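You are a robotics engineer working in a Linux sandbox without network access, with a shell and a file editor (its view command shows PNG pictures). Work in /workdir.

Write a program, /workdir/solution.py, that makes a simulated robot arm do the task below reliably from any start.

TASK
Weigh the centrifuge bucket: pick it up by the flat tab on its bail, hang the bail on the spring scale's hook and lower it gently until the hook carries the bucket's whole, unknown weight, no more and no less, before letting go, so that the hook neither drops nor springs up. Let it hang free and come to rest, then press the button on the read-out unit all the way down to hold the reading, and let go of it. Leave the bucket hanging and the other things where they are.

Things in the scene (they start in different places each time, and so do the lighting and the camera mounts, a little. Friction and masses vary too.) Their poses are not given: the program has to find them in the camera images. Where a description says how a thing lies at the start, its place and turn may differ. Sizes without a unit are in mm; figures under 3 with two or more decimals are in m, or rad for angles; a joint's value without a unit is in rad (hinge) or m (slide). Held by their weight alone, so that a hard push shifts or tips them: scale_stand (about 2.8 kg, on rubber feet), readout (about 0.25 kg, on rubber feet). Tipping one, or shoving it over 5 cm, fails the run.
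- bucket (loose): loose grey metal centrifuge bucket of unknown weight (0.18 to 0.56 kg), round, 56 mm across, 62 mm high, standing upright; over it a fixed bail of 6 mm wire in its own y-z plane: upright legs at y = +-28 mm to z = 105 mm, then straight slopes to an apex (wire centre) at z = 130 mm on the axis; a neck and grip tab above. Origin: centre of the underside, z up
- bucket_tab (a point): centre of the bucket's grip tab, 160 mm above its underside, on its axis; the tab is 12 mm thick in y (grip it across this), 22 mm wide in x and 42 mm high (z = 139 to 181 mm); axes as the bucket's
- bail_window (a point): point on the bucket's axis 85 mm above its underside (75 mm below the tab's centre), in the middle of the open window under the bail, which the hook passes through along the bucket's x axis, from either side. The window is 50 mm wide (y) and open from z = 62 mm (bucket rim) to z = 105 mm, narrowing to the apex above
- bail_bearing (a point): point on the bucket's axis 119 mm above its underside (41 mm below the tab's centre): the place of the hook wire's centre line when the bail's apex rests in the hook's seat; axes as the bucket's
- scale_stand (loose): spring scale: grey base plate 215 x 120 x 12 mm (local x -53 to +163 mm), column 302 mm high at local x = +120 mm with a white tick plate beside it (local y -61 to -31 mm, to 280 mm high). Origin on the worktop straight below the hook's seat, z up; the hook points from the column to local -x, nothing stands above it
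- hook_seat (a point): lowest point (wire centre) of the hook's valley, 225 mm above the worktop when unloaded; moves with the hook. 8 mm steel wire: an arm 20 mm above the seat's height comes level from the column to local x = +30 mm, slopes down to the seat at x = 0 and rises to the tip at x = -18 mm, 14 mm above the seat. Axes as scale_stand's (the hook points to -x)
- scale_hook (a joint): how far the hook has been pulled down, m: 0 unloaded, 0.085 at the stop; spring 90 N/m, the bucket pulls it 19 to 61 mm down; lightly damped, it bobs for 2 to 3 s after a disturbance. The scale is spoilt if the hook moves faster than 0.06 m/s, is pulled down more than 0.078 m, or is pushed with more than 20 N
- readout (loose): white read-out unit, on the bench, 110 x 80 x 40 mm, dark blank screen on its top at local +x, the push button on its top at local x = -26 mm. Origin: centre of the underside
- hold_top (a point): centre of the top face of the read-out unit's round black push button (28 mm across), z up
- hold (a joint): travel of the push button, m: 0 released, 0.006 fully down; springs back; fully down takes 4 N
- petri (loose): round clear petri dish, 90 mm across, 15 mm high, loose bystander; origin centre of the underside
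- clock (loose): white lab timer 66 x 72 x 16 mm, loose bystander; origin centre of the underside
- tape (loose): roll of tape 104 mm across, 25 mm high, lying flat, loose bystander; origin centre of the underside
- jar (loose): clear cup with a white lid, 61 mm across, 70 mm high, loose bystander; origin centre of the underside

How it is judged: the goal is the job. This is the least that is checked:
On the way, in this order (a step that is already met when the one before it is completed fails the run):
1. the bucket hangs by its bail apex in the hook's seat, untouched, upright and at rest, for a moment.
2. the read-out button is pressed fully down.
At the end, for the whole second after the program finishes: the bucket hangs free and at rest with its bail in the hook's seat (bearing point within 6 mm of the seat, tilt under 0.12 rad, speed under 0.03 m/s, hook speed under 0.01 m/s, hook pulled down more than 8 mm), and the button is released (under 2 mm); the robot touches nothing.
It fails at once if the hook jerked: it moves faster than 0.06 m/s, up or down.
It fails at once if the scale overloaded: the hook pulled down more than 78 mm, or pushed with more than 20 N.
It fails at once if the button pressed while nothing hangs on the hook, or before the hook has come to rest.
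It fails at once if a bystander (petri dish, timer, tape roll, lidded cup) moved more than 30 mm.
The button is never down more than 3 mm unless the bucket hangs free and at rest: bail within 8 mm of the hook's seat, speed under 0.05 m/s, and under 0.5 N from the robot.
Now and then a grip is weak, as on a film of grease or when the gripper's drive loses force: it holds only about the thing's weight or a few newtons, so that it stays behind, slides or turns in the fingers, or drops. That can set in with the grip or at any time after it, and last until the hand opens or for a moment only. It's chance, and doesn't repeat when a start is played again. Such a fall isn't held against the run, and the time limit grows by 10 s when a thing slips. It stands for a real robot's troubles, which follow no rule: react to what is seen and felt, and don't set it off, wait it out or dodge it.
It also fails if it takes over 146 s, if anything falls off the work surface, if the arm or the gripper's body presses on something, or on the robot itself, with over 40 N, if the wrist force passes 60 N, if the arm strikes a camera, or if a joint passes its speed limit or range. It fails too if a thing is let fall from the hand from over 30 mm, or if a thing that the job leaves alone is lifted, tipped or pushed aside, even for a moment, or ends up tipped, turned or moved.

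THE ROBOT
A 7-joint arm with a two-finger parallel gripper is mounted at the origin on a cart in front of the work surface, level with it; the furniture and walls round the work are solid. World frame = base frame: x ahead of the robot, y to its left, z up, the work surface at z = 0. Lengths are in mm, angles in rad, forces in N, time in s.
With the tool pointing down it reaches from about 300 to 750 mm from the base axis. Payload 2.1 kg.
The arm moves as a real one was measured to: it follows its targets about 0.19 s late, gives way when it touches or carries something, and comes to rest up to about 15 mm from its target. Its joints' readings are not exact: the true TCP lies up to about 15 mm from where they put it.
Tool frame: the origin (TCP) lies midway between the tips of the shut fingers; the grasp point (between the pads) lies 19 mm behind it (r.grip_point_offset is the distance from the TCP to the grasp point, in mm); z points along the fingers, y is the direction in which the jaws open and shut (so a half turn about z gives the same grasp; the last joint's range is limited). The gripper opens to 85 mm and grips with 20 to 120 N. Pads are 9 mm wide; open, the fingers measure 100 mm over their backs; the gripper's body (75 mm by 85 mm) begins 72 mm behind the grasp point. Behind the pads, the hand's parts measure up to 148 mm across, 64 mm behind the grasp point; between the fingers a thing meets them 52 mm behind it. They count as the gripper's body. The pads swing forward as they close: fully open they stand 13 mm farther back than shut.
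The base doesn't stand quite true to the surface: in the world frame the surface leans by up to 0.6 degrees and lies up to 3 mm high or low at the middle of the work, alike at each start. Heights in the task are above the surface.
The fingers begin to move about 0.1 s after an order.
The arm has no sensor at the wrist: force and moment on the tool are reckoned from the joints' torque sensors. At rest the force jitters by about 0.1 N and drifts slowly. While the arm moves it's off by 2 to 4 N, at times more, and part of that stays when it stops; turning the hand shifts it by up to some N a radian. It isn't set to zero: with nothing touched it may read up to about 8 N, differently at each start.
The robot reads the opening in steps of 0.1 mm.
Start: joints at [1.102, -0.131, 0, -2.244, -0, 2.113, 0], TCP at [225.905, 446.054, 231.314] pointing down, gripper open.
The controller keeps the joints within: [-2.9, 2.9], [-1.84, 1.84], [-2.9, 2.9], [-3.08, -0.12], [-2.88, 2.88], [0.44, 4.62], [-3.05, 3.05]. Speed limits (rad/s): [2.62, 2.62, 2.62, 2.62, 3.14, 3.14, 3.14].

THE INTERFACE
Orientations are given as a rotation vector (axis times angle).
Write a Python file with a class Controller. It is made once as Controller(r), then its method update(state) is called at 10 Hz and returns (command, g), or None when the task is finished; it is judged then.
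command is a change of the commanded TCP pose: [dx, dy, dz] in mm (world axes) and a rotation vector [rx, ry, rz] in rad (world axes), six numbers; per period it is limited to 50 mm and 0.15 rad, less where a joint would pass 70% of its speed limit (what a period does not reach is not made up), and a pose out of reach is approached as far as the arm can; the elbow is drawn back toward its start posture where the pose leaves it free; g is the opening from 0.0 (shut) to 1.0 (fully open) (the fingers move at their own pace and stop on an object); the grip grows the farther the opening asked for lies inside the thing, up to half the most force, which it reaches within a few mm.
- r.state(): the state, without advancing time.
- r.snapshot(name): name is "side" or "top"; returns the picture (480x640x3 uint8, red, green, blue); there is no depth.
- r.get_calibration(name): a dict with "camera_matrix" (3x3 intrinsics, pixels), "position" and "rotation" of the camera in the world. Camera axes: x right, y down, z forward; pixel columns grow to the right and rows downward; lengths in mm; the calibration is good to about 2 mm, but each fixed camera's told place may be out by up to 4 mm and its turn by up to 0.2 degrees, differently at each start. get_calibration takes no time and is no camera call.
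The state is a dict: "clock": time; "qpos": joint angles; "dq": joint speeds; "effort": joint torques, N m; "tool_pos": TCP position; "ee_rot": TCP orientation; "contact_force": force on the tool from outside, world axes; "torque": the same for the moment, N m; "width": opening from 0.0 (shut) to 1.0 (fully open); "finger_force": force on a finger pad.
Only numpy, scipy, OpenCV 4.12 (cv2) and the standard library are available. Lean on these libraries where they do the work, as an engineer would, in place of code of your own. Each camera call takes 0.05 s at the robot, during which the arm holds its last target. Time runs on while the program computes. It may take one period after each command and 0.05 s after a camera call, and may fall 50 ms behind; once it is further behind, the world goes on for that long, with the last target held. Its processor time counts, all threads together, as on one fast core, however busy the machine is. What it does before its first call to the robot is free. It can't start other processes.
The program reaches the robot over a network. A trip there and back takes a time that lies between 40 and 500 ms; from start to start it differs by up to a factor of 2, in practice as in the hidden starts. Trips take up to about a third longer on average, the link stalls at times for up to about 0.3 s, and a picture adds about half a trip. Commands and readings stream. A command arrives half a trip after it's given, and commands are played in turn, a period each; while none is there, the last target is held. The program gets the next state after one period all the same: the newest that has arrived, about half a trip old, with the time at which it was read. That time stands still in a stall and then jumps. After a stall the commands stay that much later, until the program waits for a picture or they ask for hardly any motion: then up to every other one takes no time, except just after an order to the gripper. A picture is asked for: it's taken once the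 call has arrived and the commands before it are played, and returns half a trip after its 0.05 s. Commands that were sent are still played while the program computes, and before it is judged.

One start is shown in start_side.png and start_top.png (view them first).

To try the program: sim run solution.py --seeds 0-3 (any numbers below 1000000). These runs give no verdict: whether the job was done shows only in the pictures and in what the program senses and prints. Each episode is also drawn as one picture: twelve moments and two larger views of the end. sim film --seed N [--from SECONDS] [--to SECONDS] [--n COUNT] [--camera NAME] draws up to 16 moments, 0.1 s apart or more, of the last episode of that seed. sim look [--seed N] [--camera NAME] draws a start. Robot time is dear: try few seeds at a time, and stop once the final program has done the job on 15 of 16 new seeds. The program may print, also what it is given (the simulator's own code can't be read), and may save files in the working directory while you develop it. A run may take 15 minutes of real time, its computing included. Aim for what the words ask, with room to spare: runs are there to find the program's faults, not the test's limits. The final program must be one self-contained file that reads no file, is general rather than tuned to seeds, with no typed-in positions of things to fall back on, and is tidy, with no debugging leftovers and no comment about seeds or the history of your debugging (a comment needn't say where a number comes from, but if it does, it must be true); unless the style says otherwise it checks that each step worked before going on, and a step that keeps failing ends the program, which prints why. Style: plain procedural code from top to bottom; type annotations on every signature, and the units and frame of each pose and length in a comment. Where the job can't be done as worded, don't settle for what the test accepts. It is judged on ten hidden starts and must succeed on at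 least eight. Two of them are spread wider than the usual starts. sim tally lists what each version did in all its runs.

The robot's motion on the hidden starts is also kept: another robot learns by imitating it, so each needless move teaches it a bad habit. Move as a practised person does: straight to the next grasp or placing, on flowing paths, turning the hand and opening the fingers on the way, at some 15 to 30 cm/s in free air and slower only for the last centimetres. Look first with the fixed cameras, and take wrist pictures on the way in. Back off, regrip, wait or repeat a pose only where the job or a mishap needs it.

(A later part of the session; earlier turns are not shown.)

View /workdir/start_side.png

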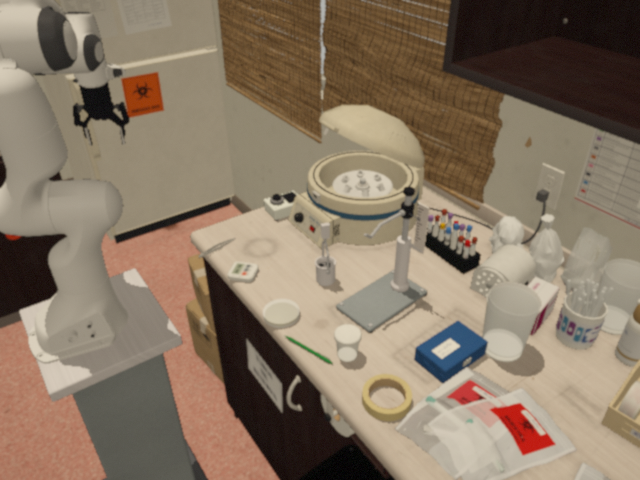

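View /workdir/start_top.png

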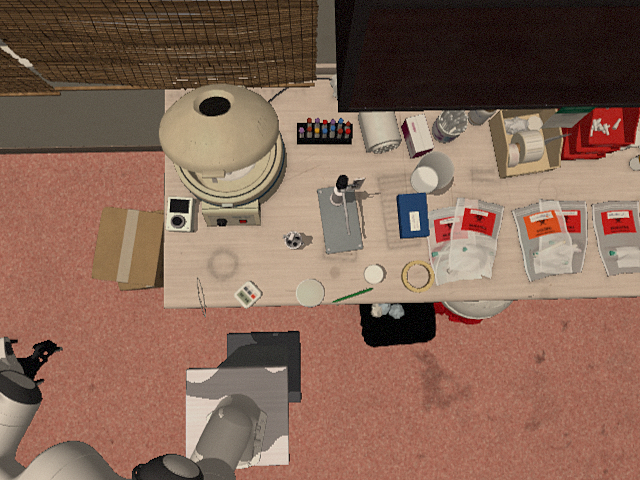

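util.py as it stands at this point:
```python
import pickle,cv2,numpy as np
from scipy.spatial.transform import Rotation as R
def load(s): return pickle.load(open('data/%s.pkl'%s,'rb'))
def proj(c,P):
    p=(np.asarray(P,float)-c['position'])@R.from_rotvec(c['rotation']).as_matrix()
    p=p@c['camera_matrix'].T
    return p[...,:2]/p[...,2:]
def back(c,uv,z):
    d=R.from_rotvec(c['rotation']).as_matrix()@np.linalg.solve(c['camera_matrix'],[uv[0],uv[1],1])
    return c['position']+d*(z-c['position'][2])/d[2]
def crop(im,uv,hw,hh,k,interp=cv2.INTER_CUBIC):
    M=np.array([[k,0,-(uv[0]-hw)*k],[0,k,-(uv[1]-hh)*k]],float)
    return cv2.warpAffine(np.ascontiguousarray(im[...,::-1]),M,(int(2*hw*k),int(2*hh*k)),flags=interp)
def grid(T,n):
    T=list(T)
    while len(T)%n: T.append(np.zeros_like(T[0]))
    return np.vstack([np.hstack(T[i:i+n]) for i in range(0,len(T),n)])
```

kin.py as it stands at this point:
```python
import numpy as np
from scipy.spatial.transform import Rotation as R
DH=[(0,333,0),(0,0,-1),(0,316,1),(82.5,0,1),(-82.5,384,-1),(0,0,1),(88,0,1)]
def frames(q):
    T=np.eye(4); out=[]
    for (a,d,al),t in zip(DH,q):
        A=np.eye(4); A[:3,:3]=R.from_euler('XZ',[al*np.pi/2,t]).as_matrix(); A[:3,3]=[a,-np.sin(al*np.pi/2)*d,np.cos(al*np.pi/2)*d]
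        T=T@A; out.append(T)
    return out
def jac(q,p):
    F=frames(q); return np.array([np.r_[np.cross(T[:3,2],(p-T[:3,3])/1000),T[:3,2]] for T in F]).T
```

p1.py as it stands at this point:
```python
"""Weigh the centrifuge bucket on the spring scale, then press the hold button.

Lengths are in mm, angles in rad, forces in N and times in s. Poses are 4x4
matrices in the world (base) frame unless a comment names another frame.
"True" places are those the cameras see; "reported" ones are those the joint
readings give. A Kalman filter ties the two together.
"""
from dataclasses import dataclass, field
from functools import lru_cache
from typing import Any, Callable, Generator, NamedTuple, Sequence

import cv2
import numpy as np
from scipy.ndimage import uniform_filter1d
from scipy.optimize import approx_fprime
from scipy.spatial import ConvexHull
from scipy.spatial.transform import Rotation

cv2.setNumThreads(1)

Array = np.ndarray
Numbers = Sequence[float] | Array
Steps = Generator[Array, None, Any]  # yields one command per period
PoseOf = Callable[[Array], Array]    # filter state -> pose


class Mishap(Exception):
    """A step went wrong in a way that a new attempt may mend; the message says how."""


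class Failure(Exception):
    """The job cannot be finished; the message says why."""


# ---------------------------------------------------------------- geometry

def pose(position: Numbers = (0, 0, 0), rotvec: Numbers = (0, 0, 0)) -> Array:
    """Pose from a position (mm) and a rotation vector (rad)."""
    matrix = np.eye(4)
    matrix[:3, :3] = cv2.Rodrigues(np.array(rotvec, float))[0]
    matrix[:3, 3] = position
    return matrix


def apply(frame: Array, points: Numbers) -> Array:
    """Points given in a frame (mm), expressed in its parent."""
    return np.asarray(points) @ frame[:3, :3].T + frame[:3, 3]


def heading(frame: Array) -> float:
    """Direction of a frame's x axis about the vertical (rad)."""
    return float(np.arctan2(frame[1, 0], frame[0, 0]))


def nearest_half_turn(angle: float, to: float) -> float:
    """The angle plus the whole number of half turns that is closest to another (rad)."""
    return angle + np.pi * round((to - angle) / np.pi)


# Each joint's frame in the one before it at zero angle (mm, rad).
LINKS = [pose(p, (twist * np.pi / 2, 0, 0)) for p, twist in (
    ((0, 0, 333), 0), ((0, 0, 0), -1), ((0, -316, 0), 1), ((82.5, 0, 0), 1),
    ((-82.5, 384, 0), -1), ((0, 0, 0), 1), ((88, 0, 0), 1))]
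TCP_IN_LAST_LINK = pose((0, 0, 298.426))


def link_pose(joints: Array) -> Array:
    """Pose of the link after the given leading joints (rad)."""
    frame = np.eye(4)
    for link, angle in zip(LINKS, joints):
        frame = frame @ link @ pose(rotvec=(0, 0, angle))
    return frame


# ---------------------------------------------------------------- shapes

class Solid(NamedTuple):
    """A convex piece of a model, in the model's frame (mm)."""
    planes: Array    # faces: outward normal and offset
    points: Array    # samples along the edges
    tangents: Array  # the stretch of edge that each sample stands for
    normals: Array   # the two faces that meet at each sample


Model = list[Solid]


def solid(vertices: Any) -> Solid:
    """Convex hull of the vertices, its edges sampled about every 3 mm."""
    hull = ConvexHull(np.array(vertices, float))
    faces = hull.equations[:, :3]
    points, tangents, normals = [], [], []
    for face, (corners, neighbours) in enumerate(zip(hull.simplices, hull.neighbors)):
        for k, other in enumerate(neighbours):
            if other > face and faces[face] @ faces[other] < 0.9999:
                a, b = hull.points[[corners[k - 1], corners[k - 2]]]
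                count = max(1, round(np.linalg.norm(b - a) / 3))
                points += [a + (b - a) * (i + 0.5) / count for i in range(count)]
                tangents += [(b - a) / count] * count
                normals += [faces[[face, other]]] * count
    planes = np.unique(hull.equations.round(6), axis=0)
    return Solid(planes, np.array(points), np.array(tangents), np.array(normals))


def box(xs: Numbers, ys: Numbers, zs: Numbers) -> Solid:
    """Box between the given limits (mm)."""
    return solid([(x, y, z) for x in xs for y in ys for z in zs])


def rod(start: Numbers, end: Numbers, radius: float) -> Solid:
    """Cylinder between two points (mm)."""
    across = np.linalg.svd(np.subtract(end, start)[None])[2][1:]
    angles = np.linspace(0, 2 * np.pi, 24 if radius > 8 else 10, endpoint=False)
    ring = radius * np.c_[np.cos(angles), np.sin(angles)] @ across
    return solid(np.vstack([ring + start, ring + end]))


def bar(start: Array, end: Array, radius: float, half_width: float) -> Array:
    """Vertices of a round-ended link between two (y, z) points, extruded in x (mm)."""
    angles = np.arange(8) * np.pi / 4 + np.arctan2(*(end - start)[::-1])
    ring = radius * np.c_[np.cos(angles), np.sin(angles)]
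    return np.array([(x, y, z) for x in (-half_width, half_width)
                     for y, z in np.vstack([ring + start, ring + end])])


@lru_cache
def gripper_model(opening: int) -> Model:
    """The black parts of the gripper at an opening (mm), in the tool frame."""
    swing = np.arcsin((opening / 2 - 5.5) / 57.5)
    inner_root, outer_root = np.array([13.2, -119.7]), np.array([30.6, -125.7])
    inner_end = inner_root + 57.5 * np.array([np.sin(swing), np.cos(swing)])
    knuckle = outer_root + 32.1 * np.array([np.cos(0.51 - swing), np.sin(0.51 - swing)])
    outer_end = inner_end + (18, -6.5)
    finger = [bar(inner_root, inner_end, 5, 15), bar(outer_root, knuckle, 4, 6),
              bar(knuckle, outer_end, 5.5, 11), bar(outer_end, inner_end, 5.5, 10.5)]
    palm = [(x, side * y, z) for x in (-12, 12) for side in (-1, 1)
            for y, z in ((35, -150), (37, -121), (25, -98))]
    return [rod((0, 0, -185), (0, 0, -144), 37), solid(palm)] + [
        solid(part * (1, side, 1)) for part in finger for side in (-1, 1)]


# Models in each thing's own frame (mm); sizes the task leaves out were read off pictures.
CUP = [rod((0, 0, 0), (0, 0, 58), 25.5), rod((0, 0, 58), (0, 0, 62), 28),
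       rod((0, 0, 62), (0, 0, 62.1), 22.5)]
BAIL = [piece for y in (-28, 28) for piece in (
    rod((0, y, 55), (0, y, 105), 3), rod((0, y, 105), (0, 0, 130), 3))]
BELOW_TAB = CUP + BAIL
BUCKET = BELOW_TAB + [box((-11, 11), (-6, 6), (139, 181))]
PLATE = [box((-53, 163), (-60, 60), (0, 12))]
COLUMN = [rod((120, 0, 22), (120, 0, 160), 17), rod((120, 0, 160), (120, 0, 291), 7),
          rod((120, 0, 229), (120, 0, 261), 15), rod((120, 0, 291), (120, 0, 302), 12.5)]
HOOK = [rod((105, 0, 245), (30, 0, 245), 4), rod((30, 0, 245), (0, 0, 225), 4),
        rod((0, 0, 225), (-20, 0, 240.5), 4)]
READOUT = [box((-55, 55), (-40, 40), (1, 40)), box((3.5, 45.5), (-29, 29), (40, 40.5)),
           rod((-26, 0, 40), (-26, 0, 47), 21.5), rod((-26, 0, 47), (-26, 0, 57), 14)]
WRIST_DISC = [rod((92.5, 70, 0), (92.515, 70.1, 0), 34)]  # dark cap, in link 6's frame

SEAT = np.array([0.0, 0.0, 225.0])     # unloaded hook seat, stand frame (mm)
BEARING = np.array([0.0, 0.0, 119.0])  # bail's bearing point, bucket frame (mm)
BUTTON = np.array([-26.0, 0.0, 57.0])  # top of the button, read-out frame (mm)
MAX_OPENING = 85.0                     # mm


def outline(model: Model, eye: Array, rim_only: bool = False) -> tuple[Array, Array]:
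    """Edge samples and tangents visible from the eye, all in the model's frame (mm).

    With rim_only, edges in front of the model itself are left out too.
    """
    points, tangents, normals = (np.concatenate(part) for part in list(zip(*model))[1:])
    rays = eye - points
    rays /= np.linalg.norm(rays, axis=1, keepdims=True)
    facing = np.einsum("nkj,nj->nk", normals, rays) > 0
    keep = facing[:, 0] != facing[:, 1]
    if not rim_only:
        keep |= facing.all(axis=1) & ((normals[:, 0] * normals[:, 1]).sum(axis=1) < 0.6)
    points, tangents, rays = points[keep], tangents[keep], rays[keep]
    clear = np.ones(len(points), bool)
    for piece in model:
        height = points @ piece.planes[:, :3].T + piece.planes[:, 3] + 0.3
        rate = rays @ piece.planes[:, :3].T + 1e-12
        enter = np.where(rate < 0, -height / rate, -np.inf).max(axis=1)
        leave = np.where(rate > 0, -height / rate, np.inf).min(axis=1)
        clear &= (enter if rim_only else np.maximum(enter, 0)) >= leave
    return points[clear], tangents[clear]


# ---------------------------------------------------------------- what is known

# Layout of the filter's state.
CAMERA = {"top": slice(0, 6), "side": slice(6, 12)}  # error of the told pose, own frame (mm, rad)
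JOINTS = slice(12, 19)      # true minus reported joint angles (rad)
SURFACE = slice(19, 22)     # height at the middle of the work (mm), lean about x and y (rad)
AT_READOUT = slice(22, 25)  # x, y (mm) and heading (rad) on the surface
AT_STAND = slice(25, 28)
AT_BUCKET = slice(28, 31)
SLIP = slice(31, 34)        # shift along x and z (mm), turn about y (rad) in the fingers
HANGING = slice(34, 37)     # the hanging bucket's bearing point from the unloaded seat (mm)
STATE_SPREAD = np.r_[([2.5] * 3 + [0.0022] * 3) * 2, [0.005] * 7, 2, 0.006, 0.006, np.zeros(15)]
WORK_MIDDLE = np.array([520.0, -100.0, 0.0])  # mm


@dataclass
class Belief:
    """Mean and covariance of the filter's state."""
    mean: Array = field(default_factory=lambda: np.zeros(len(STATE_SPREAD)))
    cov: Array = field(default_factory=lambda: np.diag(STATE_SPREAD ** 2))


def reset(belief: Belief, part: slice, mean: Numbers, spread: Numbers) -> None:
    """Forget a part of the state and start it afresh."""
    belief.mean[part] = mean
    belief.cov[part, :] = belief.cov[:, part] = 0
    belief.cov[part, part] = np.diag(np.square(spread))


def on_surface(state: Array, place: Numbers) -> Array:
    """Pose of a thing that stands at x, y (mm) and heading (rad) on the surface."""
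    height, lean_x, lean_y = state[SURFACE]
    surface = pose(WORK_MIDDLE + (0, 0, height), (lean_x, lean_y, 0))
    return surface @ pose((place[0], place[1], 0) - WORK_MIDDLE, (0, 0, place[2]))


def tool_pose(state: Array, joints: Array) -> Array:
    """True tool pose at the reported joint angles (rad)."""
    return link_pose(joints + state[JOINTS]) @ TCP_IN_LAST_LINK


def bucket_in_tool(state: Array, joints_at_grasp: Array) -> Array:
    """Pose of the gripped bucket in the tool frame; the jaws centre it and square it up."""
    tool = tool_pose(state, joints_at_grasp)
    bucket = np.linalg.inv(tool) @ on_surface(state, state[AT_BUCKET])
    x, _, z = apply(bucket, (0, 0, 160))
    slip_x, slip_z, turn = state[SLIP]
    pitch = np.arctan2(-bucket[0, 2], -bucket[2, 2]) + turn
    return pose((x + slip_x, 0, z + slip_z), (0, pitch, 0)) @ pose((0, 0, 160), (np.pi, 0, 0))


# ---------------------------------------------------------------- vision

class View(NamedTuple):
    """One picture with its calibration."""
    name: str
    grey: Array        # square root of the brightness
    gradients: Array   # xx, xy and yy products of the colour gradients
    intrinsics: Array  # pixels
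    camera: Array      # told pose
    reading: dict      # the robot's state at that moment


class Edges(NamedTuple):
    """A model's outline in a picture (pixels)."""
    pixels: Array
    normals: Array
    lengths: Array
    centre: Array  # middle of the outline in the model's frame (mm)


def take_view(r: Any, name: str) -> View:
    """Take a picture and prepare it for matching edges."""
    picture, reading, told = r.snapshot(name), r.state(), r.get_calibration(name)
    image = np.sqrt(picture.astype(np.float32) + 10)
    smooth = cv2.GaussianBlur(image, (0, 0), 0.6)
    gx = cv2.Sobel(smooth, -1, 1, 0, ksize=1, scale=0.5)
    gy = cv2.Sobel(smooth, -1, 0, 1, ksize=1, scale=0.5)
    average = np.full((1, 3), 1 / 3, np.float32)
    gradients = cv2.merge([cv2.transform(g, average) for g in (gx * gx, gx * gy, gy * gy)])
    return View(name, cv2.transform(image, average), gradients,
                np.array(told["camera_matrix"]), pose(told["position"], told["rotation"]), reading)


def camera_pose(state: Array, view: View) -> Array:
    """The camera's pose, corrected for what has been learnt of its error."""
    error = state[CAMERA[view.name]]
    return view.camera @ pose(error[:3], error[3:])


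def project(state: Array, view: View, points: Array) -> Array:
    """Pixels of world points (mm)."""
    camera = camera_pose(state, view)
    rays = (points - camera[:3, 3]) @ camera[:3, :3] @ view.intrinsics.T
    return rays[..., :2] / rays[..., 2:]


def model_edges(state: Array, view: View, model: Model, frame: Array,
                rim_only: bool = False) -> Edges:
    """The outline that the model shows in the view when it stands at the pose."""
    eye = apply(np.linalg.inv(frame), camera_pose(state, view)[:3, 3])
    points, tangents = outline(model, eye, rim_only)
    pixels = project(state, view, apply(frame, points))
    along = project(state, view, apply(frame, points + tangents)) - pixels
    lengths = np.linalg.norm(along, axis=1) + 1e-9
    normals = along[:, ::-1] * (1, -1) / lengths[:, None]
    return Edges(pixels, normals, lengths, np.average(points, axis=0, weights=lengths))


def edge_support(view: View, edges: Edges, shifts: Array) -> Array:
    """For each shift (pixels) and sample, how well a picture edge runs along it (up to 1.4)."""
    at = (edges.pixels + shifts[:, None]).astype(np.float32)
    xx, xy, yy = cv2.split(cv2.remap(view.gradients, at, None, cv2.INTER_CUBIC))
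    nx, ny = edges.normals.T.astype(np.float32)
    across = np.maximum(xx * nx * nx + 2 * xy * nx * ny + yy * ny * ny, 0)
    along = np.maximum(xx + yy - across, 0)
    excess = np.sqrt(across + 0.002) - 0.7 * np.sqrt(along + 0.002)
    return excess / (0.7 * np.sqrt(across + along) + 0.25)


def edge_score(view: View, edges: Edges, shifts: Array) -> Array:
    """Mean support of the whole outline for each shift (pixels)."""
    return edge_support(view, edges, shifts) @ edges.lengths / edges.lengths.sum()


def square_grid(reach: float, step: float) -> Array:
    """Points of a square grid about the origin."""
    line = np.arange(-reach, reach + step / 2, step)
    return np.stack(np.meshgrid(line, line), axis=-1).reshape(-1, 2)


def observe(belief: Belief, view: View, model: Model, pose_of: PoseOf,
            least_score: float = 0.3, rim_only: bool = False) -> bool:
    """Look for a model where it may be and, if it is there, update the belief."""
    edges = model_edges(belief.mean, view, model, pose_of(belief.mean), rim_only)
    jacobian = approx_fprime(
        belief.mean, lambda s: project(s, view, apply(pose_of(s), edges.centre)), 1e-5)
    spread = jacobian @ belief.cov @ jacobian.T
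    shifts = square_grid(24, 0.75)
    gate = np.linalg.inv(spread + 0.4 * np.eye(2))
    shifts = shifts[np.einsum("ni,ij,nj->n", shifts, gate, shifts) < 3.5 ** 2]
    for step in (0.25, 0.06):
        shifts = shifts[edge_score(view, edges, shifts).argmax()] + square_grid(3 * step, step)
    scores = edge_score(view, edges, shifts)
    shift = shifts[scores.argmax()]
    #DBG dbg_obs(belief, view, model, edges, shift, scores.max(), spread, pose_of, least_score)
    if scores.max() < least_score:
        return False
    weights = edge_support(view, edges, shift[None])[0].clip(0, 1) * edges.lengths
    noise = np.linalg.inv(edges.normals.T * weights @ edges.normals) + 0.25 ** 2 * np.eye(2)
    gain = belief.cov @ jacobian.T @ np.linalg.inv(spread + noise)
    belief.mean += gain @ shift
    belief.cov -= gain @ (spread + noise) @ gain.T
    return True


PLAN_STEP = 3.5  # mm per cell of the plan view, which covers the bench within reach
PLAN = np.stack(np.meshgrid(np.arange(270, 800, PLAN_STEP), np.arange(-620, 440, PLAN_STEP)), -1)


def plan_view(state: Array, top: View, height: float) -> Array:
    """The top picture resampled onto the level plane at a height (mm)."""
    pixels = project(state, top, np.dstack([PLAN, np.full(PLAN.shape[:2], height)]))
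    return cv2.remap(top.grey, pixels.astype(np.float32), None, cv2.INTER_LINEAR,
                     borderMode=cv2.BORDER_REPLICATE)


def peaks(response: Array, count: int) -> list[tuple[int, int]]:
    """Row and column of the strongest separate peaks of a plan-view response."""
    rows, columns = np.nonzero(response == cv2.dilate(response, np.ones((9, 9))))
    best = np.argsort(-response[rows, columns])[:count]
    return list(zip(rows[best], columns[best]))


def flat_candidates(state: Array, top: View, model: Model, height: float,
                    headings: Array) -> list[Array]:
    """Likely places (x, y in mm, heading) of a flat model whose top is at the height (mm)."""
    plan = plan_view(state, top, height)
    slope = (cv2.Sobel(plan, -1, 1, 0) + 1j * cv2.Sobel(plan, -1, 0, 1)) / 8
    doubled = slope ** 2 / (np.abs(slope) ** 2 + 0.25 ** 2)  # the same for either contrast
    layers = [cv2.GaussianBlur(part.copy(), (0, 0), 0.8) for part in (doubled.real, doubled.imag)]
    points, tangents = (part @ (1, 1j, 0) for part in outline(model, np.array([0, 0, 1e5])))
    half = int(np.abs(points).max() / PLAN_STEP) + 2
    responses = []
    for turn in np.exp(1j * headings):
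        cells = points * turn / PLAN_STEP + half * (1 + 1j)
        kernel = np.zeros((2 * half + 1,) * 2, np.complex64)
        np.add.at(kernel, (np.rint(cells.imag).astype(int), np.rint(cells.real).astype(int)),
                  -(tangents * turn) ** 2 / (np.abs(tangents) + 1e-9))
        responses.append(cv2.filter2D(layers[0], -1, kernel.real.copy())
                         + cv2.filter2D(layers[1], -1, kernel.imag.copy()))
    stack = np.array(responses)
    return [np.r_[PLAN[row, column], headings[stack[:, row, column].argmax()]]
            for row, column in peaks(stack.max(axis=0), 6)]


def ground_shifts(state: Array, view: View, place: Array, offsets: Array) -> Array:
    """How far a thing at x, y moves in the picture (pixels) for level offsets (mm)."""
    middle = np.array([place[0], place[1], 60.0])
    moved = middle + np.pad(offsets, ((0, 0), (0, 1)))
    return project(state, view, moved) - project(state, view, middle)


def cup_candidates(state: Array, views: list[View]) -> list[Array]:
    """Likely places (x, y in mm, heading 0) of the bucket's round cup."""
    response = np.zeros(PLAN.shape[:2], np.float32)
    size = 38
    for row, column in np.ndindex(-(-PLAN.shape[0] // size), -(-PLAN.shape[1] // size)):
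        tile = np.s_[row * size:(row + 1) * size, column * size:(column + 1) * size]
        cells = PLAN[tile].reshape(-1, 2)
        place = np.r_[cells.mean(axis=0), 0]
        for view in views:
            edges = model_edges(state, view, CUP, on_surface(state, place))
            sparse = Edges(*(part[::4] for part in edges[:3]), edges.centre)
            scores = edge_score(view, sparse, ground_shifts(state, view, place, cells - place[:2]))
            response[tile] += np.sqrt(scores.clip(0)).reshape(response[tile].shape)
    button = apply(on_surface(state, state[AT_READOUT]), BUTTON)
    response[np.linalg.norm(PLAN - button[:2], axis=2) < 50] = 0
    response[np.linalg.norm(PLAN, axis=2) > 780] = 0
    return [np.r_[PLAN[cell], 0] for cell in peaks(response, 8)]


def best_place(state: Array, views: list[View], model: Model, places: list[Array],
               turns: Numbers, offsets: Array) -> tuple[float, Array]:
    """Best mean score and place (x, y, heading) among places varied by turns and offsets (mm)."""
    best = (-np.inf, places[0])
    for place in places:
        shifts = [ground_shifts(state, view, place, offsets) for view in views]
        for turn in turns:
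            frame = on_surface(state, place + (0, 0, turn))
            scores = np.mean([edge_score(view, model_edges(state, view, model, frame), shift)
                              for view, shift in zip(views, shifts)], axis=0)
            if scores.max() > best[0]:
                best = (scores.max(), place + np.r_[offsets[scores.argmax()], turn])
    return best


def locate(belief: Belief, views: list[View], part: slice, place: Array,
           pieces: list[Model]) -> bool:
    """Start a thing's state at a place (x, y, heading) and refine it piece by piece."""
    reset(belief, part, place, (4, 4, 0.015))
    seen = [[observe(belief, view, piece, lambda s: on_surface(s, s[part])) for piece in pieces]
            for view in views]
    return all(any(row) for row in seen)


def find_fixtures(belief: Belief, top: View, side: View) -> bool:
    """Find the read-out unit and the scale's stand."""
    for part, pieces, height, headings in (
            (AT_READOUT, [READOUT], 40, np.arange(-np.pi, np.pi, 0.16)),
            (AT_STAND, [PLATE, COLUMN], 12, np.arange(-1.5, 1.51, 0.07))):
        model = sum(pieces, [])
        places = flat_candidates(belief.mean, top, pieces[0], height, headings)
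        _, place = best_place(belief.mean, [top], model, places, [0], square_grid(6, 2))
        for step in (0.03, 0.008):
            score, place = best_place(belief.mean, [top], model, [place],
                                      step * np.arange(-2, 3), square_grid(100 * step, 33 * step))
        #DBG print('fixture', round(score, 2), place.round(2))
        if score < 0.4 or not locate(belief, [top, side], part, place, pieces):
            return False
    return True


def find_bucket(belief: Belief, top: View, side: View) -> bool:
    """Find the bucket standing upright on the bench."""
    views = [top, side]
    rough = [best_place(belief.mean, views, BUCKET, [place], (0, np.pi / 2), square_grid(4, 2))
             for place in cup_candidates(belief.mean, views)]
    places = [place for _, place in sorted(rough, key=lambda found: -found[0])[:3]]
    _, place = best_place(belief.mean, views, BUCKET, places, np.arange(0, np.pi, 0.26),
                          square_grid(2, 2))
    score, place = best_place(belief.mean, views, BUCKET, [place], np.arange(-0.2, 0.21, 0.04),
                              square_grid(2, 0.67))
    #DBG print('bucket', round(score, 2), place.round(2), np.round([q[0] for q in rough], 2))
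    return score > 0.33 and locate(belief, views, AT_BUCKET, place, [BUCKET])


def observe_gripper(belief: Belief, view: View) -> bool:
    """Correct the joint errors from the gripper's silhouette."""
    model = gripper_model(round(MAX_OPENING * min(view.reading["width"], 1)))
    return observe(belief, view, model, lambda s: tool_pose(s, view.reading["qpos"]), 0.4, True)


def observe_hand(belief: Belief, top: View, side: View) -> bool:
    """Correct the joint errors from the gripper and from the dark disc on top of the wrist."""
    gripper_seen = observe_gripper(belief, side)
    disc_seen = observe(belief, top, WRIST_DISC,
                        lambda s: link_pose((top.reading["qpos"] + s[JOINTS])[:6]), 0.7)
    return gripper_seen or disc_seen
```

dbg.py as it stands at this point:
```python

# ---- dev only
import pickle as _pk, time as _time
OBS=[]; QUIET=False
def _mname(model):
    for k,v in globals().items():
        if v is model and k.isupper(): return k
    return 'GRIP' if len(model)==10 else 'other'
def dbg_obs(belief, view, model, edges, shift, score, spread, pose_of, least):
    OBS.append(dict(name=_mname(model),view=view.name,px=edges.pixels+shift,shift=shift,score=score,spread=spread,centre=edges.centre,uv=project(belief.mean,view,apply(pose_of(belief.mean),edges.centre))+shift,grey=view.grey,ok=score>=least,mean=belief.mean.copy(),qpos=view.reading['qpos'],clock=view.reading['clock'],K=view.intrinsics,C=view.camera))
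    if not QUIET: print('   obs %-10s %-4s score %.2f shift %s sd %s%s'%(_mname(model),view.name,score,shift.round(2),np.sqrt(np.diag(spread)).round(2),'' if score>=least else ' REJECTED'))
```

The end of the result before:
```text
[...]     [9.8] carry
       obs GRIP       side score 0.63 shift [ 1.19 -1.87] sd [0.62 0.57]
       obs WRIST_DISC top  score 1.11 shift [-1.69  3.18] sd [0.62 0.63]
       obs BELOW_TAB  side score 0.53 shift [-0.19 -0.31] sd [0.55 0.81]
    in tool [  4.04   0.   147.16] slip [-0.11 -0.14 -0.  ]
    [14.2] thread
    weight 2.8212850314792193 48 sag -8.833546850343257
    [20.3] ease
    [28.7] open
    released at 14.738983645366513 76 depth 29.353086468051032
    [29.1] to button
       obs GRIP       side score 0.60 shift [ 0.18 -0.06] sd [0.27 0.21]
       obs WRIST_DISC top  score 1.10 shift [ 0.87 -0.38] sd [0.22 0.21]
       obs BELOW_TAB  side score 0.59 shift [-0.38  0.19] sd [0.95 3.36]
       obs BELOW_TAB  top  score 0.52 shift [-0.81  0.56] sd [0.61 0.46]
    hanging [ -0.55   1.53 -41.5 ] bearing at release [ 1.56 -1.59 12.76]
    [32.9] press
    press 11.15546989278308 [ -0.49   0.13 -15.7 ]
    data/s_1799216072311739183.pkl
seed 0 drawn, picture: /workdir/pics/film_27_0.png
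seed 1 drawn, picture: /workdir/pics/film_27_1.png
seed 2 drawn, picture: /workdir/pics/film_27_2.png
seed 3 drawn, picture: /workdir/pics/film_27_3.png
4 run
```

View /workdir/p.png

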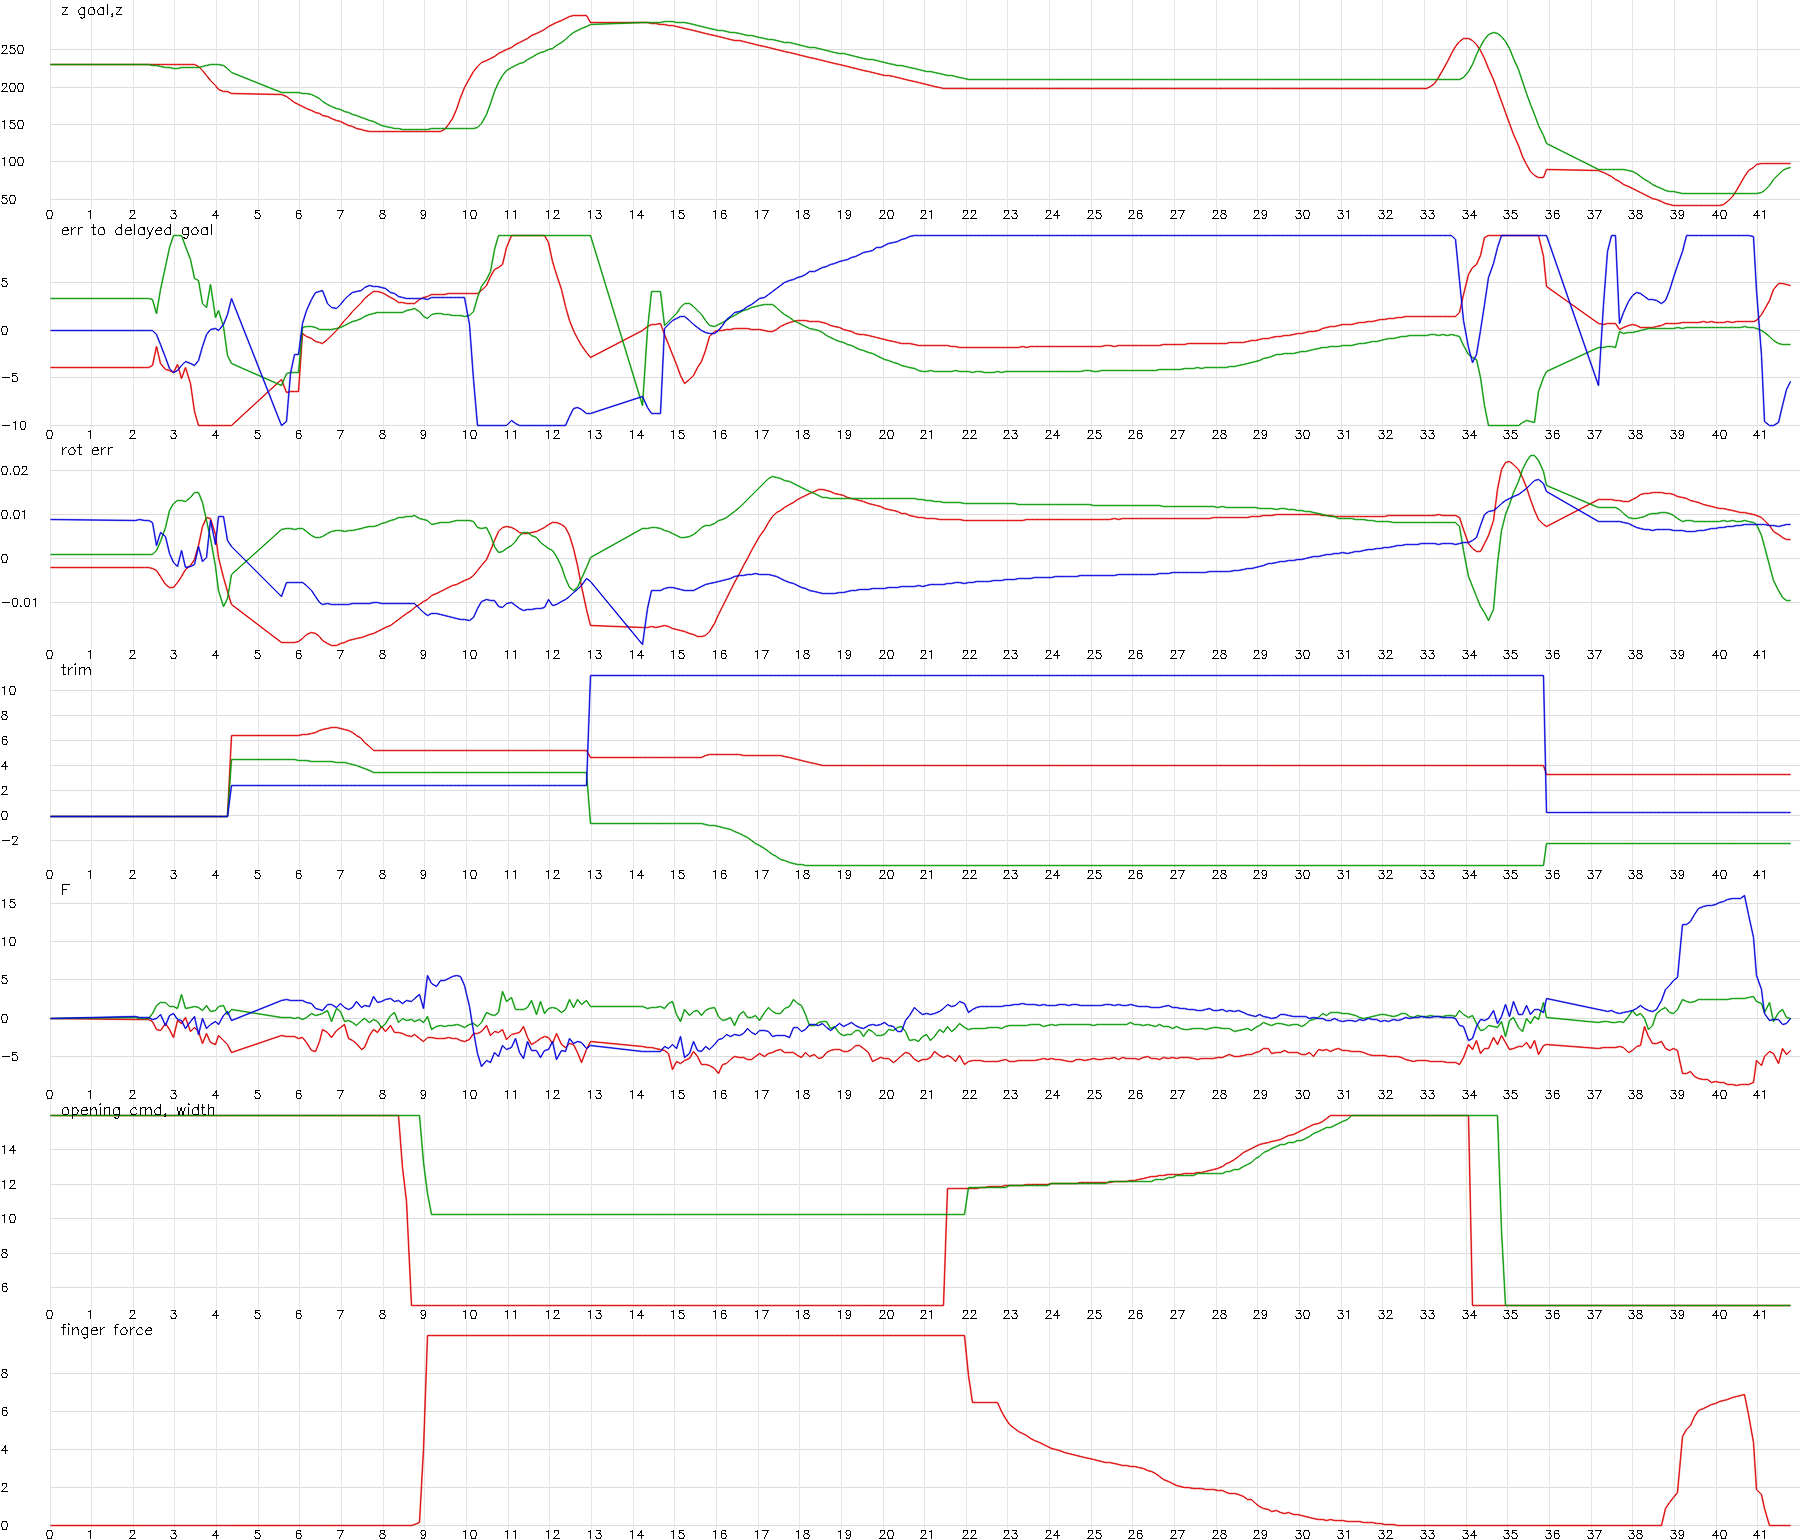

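```bash
cd /workdir; cat > batch.py <<'E'
import pickle,sys,glob
exec(open('p1.py').read())
np.set_printoptions(suppress=True,linewidth=220,precision=2)
D=[pickle.load(open(f,'rb')) for p in sys.argv[1:] for f in sorted(glob.glob('data/%s_*.pkl'%p))]
D=[d for d in D if 'end' in d['notes']]
PART=dict(READOUT=AT_READOUT,PLATE=AT_STAND,COLUMN=AT_STAND,BUCKET=AT_BUCKET)
for d in D:
    t=np.array([l['clock'] for l in d['log']])
    for o in d['obs']:
        i=np.searchsorted(t,o['clock']).clip(0,len(t)-1); o['tau']=d['log'][i]['effort']; o['hang']=o['clock']>d['log'][[k for k,n in d['tags'] if n=='open'][-1]]['clock']
NG=dict(surf=3,ftop=1,fside=1,disc=3,gripz=1,dq=7,sag=3,cam=12); IDX={}; k=0
for n,c in NG.items(): IDX[n]=slice(k,k+c); k+=c
NT=k
def res1(g,x,d):
    x=x.copy(); x[SURFACE]=g[IDX['surf']]*[1,1e-3,1e-3]; out=[]; x[JOINTS]+=g[IDX['dq']]*1e-3; x[:12]+=g[IDX['cam']]*np.tile([1,1,1,1e-3,1e-3,1e-3],2)
    for o in d['obs']:
        q=o['qpos'].copy(); q[[1,3,5]]-=g[IDX['sag']]*1e-4*(o['tau'][[1,3,5]]-[-30,23,2]); n=o['name']
        if n=='GRIP': T=tool_pose(x,q)@pose((0,0,g[IDX['gripz']][0]))
        elif n=='WRIST_DISC': T=link_pose((q+x[JOINTS])[:6])@pose(g[IDX['disc']])
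        elif n=='BELOW_TAB': T=on_surface(x,x[AT_STAND])@pose(SEAT+x[HANGING]-BEARING) if o['hang'] else tool_pose(x,q)@bucket_in_tool(x,d['notes']['grasp'])
        else: T=on_surface(x,x[PART[n]])
        e=x[CAMERA[o['view']]]; C=o['C']@pose(e[:3],e[3:]); p=(apply(T,o['centre'])-C[:3,3])@C[:3,:3]; K=o['K']
        out.append(o['uv']-(K[0,0]*(1+g[IDX['f'+o['view']]]/100)*p[:2]/p[2]+K[:2,2]))
    return np.array(out)
def run(free,js=.005,verbose=True):
    G=np.zeros(NT); X=[d['notes']['end'].copy() for d in D]; pri=np.full(NT,1e9)
    for n in free: pri[IDX[n]]=1e-3 if n not in('dq','cam') else 1/25
    for it in range(3):
        H=np.diag(pri); bb=-H@G; keep=[]; cost=0
        for x,d in zip(X,D):
            sp=np.r_[STATE_SPREAD[:12],[js]*7,[1]*3,[50,50,.01],[50,50,.008],[50,50,.1],1,1,.005,.7,.7,30]; x0=d['notes']['end'].copy(); x0[:22]=0; x0[31:36]=0
            r=res1(G,x,d).ravel(); w=1/.3/np.sqrt(1+(r/.9)**2*(it>0))
            Jx=approx_fprime(x,lambda z:res1(G,z,d).ravel(),1e-6)*w[:,None]; Jg=approx_fprime(G,lambda z:res1(z,x,d).ravel(),1e-4)*w[:,None]; r=r*w
            A=np.linalg.inv(Jx.T@Jx+np.diag(sp**-2.)); a=-Jx.T@r-(x-x0)/sp**2; B=Jx.T@Jg; cost+=r@r+(((x-x0)/sp)**2).sum()
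            H+=Jg.T@Jg-B.T@A@B; bb+=-Jg.T@r-B.T@A@a; keep.append((A,a,B))
        dg=np.linalg.solve(H,bb); G+=dg
        for x,(A,a,B) in zip(X,keep): x+=A@(a-B@dg)
    sd=np.sqrt(np.diag(np.linalg.inv(H))); print('cost',round(cost/len(D),1))
    for n in free: print('  ',n,G[IDX[n]],'+-',sd[IDX[n]])
    if verbose:
        n0=len(D[0]['obs']); Rr=np.array([res1(G,x,d) for x,d in zip(X,D) if len(d['obs'])==n0])
        for o,m,s in zip(D[0]['obs'],np.mean(Rr,0),Rr.std(0)): print('     %-10s %-4s'%(o['name'],o['view']),m,s)
        print(np.array(X)[:,JOINTS]*1e3)
    return G,X
if __name__=='__main__':
    run(['surf']); run(['surf','disc','gripz']); run(['surf','disc','gripz','sag'],verbose=False); run(['surf','disc','gripz','ftop','fside'],verbose=False)
E
OMP_NUM_THREADS=1 python3 batch.py a
python3 - <<'E'
from util import *
np.set_printoptions(suppress=True,linewidth=220,precision=2)
import kin
for s in range(4):
    d=load('a_%d'%s)
    for a,b in zip(d['obs'],d['obs'][1:]):
        if b['name']=='WRIST_DISC':
            f=lambda o:(lambda T:T[:3,3]+T[:3,2]*298)(kin.frames(o['qpos'])[-1]); print(s,b['clock'],f(b)-f(a),b['shift'])
E
```

```text
cost 61.2
   surf [ 3.04 -3.44  5.64] +- [0.9  1.75 2.92]
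     READOUT    top  [-0.19 -0.22] [0.18 0.13]
     READOUT    side [-0.07  0.51] [0.16 0.28]
     PLATE      top  [-0.02  0.22] [0.2  0.16]
     COLUMN     top  [ 0.18 -0.3 ] [0.21 0.13]
     PLATE      side [0.26 0.27] [0.42 0.08]
     COLUMN     side [-0.18 -0.28] [0.32 0.12]
     BUCKET     top  [ 0.09 -0.16] [0.25 0.18]
     BUCKET     side [-0.07  0.05] [0.24 0.2 ]
     GRIP       side [0.16 0.17] [0.18 0.17]
     GRIP       top  [0.17 0.48] [0.18 0.32]
     GRIP       side [-0.18 -0.05] [0.15 0.54]
     WRIST_DISC top  [ 0.06 -0.6 ] [0.14 0.08]
     GRIP       side [0.57 0.05] [0.19 0.28]
     WRIST_DISC top  [-0.52  0.84] [0.46 0.29]
     BELOW_TAB  side [-0.35 -0.25] [0.2  0.08]
     GRIP       side [ 0.08 -0.6 ] [0.19 0.47]
     WRIST_DISC top  [0.13 0.  ] [0.22 0.09]
     BELOW_TAB  side [-0.18 -0.01] [0.23 0.04]
     BELOW_TAB  top  [-0.1   0.01] [0.31 0.31]
[[-0.2  -0.87  0.54 -2.22 10.17 -4.33  0.42]
 [ 0.61 -8.51  2.79 -7.36 11.47 -1.86  0.49]
 [ 0.86 -5.54  2.54 -6.3  11.01 -3.62  0.48]
 [ 2.74 -5.66  0.39 -4.45  7.76 -9.73 -0.56]]
cost 49.6
   surf [-0.17 -8.36  5.34] +- [1.53 1.89 2.93]
   disc [-3.68  2.44  7.75] +- [0.77 1.74 1.01]
   gripz [5.05] +- [1.73]
     READOUT    top  [-0.19 -0.18] [0.19 0.11]
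     READOUT    side [-0.04  0.45] [0.16 0.26]
     PLATE      top  [-0.16  0.29] [0.21 0.16]
     COLUMN     top  [ 0.32 -0.3 ] [0.21 0.14]
     PLATE      side [0.21 0.17] [0.42 0.09]
     COLUMN     side [-0.15 -0.26] [0.32 0.12]
     BUCKET     top  [ 0.23 -0.14] [0.25 0.2 ]
     BUCKET     side [-0.12 -0.01] [0.22 0.21]
     GRIP       side [0.17 0.01] [0.18 0.16]
     GRIP       top  [0.21 0.46] [0.18 0.36]
     GRIP       side [-0.05 -0.05] [0.21 0.53]
     WRIST_DISC top  [-0.04 -0.26] [0.14 0.07]
     GRIP       side [ 0.3  -0.05] [0.2  0.31]
     WRIST_DISC top  [-0.2  0.5] [0.35 0.26]
     BELOW_TAB  side [-0.26 -0.15] [0.29 0.09]
     GRIP       side [ 0.02 -0.25] [0.2  0.41]
     WRIST_DISC top  [-0.16 -0.23] [0.34 0.12]
     BELOW_TAB  side [-0.1  -0.01] [0.22 0.03]
     BELOW_TAB  top  [-0.09  0.06] [0.31 0.32]
[[  3.28   0.59   5.23  -0.86   1.89  -7.17   0.5 ]
 [  4.71  -6.82   6.53  -5.5    2.65  -5.34   0.43]
 [  4.63  -4.57   6.84  -4.85   1.25  -6.75   0.4 ]
 [  7.53  -3.45   2.91  -2.23  -1.36 -13.31  -0.75]]
cost 46.4
   surf [ 1.05 -8.45  3.83] +- [1.64 1.96 2.96]
   disc [-3.89  3.77  6.8 ] +- [0.83 1.92 1.05]
   gripz [1.7] +- [2.08]
   sag [-3.89  6.2  27.14] +- [ 1.21  1.95 20.1 ]
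cost 47.4
   surf [ 3.78 -9.59  5.72] +- [2.1  1.93 2.96]
   disc [-3.42  6.33  8.23] +- [0.79 2.19 1.02]
   gripz [1.44] +- [2.15]
   ftop [-0.71] +- [0.25]
   fside [-0.32] +- [0.16]
0 5.5333 [-0.11  0.28 -0.  ] [ 1.19 -0.56]
0 14.5417 [-0.11  0.03 -1.28] [-2.43  3.18]
0 35.3417 [-0.07 -0.06 -0.01] [ 0.37 -0.38]
1 4.9083 [-0.67  0.25 -0.55] [ 1.44 -0.25]
1 13.5167 [-0.4  -0.61 -0.31] [-0.94  2.31]
1 36.5083 [-0.29 -0.23 -0.06] [-0.31  0.  ]
2 4.675 [-0.59  0.26 -0.45] [ 0.13 -0.56]
2 13.3417 [-0.56 -0.79 -0.36] [-0.25  2.31]
2 35.625 [-0.16 -0.1  -0.03] [0.13 0.12]
3 5.1583 [-0.52  0.3  -0.42] [ 1.38 -0.82]
3 13.5917 [-0.55 -0.47 -1.07] [-1.69  3.18]
3 32.35 [-0.16 -0.06 -0.02] [ 0.87 -0.38]
```

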